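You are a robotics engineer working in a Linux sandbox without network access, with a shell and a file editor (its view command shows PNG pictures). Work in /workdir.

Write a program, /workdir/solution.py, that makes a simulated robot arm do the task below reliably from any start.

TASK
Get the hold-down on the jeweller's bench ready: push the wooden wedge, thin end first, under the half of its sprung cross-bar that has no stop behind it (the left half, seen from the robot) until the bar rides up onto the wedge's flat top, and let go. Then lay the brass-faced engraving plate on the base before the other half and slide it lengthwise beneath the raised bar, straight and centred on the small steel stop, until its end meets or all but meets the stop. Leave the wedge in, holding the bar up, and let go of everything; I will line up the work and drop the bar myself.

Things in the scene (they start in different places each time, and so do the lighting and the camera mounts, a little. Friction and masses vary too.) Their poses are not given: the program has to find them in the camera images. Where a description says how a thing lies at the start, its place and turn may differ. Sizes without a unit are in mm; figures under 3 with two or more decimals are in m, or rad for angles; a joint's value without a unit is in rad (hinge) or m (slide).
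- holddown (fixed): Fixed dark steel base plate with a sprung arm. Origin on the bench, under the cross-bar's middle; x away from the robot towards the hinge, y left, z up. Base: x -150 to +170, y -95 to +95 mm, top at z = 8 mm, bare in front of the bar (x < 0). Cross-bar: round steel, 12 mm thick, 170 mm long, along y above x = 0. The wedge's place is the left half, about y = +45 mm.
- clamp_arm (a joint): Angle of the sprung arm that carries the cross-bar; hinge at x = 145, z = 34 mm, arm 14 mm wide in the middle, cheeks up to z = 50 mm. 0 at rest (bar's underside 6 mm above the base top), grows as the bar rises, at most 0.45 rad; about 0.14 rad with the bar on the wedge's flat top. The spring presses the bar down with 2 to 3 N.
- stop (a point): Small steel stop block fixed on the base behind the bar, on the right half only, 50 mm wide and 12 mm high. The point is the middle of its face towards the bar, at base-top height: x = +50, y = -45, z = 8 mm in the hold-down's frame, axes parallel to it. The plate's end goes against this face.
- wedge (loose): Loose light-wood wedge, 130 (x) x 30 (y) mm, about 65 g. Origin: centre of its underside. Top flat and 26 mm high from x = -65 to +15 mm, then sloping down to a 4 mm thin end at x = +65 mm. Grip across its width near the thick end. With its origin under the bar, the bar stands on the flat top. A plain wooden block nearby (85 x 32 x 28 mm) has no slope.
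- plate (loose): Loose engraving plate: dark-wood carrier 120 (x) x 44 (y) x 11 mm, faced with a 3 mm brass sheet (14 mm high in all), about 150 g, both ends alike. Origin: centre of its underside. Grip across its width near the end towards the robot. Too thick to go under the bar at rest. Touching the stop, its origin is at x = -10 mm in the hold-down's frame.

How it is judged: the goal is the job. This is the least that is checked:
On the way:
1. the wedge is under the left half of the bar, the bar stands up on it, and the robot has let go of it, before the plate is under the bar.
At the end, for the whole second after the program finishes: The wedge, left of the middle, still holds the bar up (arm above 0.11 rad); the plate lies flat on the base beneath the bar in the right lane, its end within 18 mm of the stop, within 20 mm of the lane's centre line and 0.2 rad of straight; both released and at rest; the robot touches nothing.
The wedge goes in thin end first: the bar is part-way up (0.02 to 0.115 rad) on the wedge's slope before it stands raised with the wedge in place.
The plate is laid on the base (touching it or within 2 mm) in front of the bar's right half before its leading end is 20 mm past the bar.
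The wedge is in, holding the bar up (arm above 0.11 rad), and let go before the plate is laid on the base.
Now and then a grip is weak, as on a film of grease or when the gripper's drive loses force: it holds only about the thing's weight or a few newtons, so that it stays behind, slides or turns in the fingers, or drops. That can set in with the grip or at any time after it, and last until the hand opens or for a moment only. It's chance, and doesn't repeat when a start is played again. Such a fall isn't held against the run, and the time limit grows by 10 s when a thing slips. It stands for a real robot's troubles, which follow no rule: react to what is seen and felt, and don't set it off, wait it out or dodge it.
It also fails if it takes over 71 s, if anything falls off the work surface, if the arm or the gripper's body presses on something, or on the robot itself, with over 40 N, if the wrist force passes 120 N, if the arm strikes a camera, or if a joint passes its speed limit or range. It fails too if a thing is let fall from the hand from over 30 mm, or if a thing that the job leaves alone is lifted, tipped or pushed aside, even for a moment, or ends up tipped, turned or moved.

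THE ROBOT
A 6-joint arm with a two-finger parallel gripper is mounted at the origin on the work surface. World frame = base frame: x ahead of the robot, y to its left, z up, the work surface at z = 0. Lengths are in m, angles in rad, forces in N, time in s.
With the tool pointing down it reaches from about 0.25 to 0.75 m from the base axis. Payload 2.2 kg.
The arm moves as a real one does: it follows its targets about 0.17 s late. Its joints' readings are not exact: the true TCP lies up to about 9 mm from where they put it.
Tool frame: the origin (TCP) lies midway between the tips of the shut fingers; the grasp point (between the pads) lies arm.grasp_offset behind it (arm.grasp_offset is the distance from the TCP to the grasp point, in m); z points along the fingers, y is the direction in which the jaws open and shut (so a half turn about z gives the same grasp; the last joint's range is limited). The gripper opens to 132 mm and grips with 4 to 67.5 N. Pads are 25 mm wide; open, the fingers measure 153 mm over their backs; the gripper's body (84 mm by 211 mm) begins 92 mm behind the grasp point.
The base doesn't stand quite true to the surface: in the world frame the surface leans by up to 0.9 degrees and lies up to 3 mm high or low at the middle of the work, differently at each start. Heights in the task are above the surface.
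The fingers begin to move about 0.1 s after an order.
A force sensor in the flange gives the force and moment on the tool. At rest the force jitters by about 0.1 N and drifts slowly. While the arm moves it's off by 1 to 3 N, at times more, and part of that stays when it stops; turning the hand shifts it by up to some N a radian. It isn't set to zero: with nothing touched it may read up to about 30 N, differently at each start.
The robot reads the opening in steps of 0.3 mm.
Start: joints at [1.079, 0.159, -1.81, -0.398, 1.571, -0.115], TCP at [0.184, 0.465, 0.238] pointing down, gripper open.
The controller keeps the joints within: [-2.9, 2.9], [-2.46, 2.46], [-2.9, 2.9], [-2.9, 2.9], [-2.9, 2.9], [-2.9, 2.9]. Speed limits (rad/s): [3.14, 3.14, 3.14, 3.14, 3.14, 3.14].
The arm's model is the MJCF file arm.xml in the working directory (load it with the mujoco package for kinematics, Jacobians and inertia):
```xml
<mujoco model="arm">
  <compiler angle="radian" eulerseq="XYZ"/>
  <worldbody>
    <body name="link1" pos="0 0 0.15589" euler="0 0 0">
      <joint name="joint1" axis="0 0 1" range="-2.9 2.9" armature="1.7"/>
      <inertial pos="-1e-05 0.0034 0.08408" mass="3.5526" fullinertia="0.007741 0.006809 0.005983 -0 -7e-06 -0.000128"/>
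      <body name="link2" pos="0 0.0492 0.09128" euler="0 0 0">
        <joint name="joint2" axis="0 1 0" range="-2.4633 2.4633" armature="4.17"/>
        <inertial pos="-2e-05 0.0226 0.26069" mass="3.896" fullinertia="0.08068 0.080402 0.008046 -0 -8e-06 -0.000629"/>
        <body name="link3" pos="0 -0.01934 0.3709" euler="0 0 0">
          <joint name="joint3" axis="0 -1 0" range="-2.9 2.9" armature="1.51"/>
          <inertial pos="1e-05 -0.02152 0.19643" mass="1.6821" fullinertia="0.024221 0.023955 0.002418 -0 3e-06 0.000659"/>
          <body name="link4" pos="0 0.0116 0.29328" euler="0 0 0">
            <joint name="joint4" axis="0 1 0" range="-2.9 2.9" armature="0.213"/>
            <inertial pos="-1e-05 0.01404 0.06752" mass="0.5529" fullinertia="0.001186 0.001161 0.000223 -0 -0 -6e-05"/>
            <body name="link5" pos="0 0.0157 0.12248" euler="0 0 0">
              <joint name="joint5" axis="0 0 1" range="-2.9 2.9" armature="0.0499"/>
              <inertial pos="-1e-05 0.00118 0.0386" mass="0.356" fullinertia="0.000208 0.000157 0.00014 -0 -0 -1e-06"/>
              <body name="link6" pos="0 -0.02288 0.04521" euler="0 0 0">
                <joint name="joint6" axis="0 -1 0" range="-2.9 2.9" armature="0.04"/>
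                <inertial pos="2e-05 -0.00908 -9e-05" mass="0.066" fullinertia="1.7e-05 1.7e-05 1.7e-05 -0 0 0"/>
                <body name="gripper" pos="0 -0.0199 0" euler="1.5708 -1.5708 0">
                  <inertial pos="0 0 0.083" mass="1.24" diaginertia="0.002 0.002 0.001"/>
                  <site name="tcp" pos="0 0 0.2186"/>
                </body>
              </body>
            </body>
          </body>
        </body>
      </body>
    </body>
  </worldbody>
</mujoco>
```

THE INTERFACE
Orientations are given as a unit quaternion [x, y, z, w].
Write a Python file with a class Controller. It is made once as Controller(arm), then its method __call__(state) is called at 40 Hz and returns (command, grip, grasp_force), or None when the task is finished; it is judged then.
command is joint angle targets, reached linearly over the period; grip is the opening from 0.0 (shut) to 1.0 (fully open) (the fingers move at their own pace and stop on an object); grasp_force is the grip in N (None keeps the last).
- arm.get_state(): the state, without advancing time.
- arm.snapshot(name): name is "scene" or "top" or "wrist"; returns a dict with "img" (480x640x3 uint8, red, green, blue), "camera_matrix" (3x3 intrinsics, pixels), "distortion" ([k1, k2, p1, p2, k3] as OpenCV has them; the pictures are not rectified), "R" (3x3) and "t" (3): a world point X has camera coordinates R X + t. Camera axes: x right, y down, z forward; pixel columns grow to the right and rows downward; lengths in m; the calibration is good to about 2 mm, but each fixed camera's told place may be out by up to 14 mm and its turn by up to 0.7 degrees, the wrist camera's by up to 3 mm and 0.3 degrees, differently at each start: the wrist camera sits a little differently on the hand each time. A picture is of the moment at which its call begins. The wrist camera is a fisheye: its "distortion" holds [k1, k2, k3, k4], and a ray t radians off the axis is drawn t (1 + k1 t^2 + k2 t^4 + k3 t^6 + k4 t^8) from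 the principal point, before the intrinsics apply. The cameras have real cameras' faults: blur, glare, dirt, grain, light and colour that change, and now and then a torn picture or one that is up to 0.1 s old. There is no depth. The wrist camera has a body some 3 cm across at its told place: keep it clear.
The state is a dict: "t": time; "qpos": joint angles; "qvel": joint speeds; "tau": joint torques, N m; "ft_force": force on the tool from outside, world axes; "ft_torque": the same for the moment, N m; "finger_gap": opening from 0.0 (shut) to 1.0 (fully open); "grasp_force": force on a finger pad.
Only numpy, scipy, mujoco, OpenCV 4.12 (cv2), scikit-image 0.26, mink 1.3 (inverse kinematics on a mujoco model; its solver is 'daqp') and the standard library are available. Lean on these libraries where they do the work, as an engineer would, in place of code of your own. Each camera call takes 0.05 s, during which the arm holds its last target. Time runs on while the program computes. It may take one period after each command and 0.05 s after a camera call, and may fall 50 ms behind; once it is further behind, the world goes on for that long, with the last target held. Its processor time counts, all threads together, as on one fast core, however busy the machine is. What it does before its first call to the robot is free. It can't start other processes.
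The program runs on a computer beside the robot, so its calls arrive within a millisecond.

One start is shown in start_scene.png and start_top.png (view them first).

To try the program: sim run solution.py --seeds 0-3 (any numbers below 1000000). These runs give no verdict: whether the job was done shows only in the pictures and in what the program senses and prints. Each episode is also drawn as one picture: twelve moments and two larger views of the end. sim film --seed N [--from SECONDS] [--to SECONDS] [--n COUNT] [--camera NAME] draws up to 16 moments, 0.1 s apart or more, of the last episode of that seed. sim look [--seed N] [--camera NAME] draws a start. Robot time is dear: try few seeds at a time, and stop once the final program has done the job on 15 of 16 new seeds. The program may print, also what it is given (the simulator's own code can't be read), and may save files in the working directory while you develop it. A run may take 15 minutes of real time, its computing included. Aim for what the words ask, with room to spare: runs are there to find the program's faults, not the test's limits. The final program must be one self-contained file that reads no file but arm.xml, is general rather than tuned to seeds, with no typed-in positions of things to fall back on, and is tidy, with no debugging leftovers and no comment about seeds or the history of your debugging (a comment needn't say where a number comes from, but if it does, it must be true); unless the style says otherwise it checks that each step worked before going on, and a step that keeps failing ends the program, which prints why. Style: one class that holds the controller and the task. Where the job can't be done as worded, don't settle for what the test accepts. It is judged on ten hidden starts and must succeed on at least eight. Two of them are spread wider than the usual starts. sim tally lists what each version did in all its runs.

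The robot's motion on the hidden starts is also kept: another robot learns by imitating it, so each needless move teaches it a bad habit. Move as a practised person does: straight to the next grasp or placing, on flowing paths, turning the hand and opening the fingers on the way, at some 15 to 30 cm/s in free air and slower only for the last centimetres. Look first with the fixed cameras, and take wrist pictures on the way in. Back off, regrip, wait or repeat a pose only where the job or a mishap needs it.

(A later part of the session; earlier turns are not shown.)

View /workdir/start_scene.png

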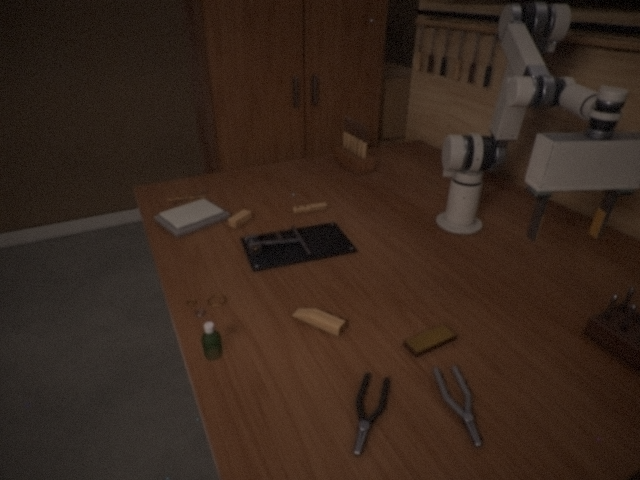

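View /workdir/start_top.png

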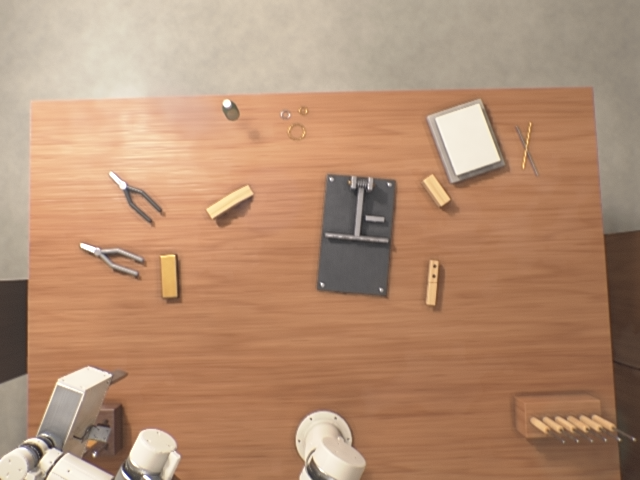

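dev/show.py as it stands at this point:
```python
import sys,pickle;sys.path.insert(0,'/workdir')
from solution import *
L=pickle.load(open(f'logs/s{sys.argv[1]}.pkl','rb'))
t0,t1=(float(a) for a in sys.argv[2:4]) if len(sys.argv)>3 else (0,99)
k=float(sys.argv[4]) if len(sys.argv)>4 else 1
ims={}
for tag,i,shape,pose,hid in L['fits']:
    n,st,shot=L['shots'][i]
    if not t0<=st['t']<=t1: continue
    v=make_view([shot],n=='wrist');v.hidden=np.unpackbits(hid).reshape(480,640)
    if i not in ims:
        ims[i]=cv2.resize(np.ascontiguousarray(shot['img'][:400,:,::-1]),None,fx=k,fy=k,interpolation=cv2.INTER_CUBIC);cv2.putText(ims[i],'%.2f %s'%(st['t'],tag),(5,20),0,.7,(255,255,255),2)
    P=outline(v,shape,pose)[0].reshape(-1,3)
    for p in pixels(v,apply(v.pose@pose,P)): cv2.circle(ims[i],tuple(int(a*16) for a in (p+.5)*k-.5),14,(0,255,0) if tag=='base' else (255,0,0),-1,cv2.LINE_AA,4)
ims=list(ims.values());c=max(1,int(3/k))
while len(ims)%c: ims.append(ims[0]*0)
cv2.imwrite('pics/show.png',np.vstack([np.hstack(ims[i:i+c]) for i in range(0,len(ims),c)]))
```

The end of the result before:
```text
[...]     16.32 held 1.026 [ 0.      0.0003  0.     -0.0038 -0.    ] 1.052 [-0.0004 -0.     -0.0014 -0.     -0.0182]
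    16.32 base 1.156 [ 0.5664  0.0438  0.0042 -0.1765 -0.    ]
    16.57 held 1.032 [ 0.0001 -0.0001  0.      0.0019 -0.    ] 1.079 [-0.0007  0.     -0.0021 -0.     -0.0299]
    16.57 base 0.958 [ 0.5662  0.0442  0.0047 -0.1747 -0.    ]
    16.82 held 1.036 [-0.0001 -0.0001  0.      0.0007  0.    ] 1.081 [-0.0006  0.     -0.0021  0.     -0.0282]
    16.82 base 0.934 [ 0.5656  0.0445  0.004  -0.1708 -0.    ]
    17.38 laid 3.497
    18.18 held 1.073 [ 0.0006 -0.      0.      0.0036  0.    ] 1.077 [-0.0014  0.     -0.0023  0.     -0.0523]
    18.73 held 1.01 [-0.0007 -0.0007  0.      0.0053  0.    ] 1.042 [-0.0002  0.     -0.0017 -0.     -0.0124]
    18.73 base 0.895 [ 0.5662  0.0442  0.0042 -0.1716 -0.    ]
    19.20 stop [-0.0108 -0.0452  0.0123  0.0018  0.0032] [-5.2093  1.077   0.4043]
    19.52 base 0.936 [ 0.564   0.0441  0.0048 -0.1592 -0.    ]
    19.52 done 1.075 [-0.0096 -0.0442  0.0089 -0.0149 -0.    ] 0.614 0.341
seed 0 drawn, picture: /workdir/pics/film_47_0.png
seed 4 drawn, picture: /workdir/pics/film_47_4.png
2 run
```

```bash
cd /workdir; python - <<'E'
import pickle,numpy as np
np.set_printoptions(precision=2,suppress=True,linewidth=200)
L=pickle.load(open('logs/s0.pkl','rb'))['ticks']
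for s,r,h,ref,c in L:
    if 11.4<s['t']<12.2 or 13.7<s['t']<13.95: print('%.3f'%s['t'],'%.1f %.1f'%(s['finger_gap']*132,s['grasp_force']),h[:3]*1e3,ref[2]*1e3,s['ft_force'])
E
python dev/show.py 0 15.3 19.2
```

View /workdir/pics/show.png

```text
11.408 66.1 0.0 [ 513.36 -200.42   14.25] 13.451404276857842 [  9.25   4.05 -15.48]
11.433 66.1 0.0 [ 513.36 -200.46   14.13] 13.451404276857842 [  9.25   4.57 -15.37]
11.458 66.1 0.0 [ 513.38 -200.51   14.11] 13.451404276857842 [  9.51   4.23 -15.15]
11.483 66.1 0.0 [ 513.4  -200.56   14.1 ] 13.451404276857842 [  9.15   4.45 -15.37]
11.508 66.1 0.0 [ 513.41 -200.58   14.11] 13.451404276857842 [  9.23   4.4  -15.3 ]
11.533 66.1 0.0 [ 513.39 -200.59   14.11] 13.451404276857842 [  9.05   4.33 -14.76]
11.558 64.1 0.0 [ 513.39 -200.59   14.11] 13.451404276857842 [  9.11   4.31 -14.9 ]
11.583 59.8 0.0 [ 513.35 -200.58   14.08] 13.451404276857842 [  9.24   4.39 -15.18]
11.608 54.5 0.0 [ 513.3  -200.57   14.06] 13.451404276857842 [  9.01   4.36 -15.06]
11.633 48.5 0.0 [ 513.27 -200.56   14.04] 13.451404276857842 [  8.99   4.28 -14.69]
11.658 42.7 37.1 [ 513.2  -200.55   14.  ] 13.451404276857842 [  8.35   2.45 -13.27]
11.683 42.0 37.5 [ 513.29 -200.59   14.12] 13.451404276857842 [  7.79   4.18 -10.32]
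11.708 41.2 50.2 [ 513.48 -200.72   14.28] 13.451404276857842 [ 7.43  4.66 -8.27]
11.733 40.5 49.8 [ 513.66 -200.78   14.42] 13.451404276857856 [-1.13 10.21 11.76]
11.758 40.2 62.5 [ 514.05 -200.9    14.7 ] 13.451404276857856 [ 7.51  6.8  -0.86]
11.783 40.0 62.1 [ 514.14 -201.     14.77] 13.451404276857856 [ 8.31  5.52 -5.41]
11.808 40.0 61.9 [ 514.14 -200.99   14.77] 13.451404276857856 [ 7.79  5.78 -5.68]
11.833 40.0 61.8 [ 514.14 -201.     14.78] 13.481513594070645 [ 7.76  5.82 -5.69]
11.858 40.0 61.7 [ 514.15 -201.01   14.79] 13.689814115137986 [ 7.93  5.92 -5.51]
11.883 40.0 61.6 [ 514.15 -201.     14.78] 14.24235360784663 [ 7.72  5.7  -5.74]
11.908 40.0 61.6 [ 514.14 -201.02   14.77] 15.28172052294777 [ 7.76  5.63 -5.52]
11.933 40.0 61.6 [ 514.13 -201.01   14.77] 16.917326826876764 [ 7.94  5.68 -5.72]
11.958 40.0 61.6 [ 514.14 -201.     14.78] 19.217951757052898 [ 7.97  5.72 -5.73]
11.983 40.0 61.6 [ 514.14 -201.01   14.78] 22.207054630511617 [ 8.02  5.75 -5.65]
12.008 40.0 61.6 [ 514.14 -201.01   14.78] 25.861176130217387 [ 7.98  5.49 -5.96]
12.033 39.0 34.7 [ 514.27 -201.5    15.35] 30.11153701875114 [  8.21   1.34 -12.21]
12.058 39.5 15.5 [ 513.84 -201.29   15.57] 30.10238432535211 [ 10.64   5.1  -14.18]
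12.083 39.5 16.2 [ 512.79 -200.8    15.87] 30.039392110200417 [ 10.32   4.4  -17.69]
12.108 39.5 16.1 [ 511.62 -200.18   16.49] 29.873991039054552 [  9.62   4.36 -17.95]
12.133 39.5 16.0 [ 510.73 -199.72   17.6 ] 29.567636270022163 [  8.67   4.48 -19.02]
12.158 39.5 16.1 [ 510.26 -199.49   19.07] 29.095580491242206 [  8.79   4.66 -18.4 ]
12.183 39.5 16.1 [ 510.18 -199.43   20.69] 28.44929636019459 [  9.25   4.6  -17.4 ]
13.717 64.1 0.0 [ 514.71 -201.38   11.28] 10.776658737566974 [  9.02   4.38 -15.45]
13.742 59.8 0.0 [ 514.67 -201.37   11.09] 10.776658737566974 [  9.22   4.27 -15.34]
13.767 54.5 0.0 [ 514.74 -201.4    10.99] 10.776658737566974 [  9.2    4.35 -15.07]
13.792 48.5 0.0 [ 514.85 -201.46   10.96] 10.77665873756697 [  9.05   4.1  -15.13]
13.817 43.5 34.6 [ 514.96 -201.51   10.95] 10.77665873756697 [  9.39   3.89 -15.01]
13.842 43.2 35.0 [ 515.03 -201.55   10.95] 10.77665873756697 [  8.39   4.57 -13.89]
13.867 43.2 35.0 [ 515.09 -201.59   10.95] 10.77665873756697 [  8.2    4.71 -13.66]
13.892 43.2 35.0 [ 515.14 -201.61   10.94] 10.806134479324786 [  8.43   4.95 -13.95]
13.917 43.2 35.0 [ 515.19 -201.62   10.95] 11.01005183565699 [  8.02   4.77 -13.71]
13.942 43.2 35.0 [ 515.22 -201.65   10.95] 11.550964513383109 [  7.93   4.85 -13.59]
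```

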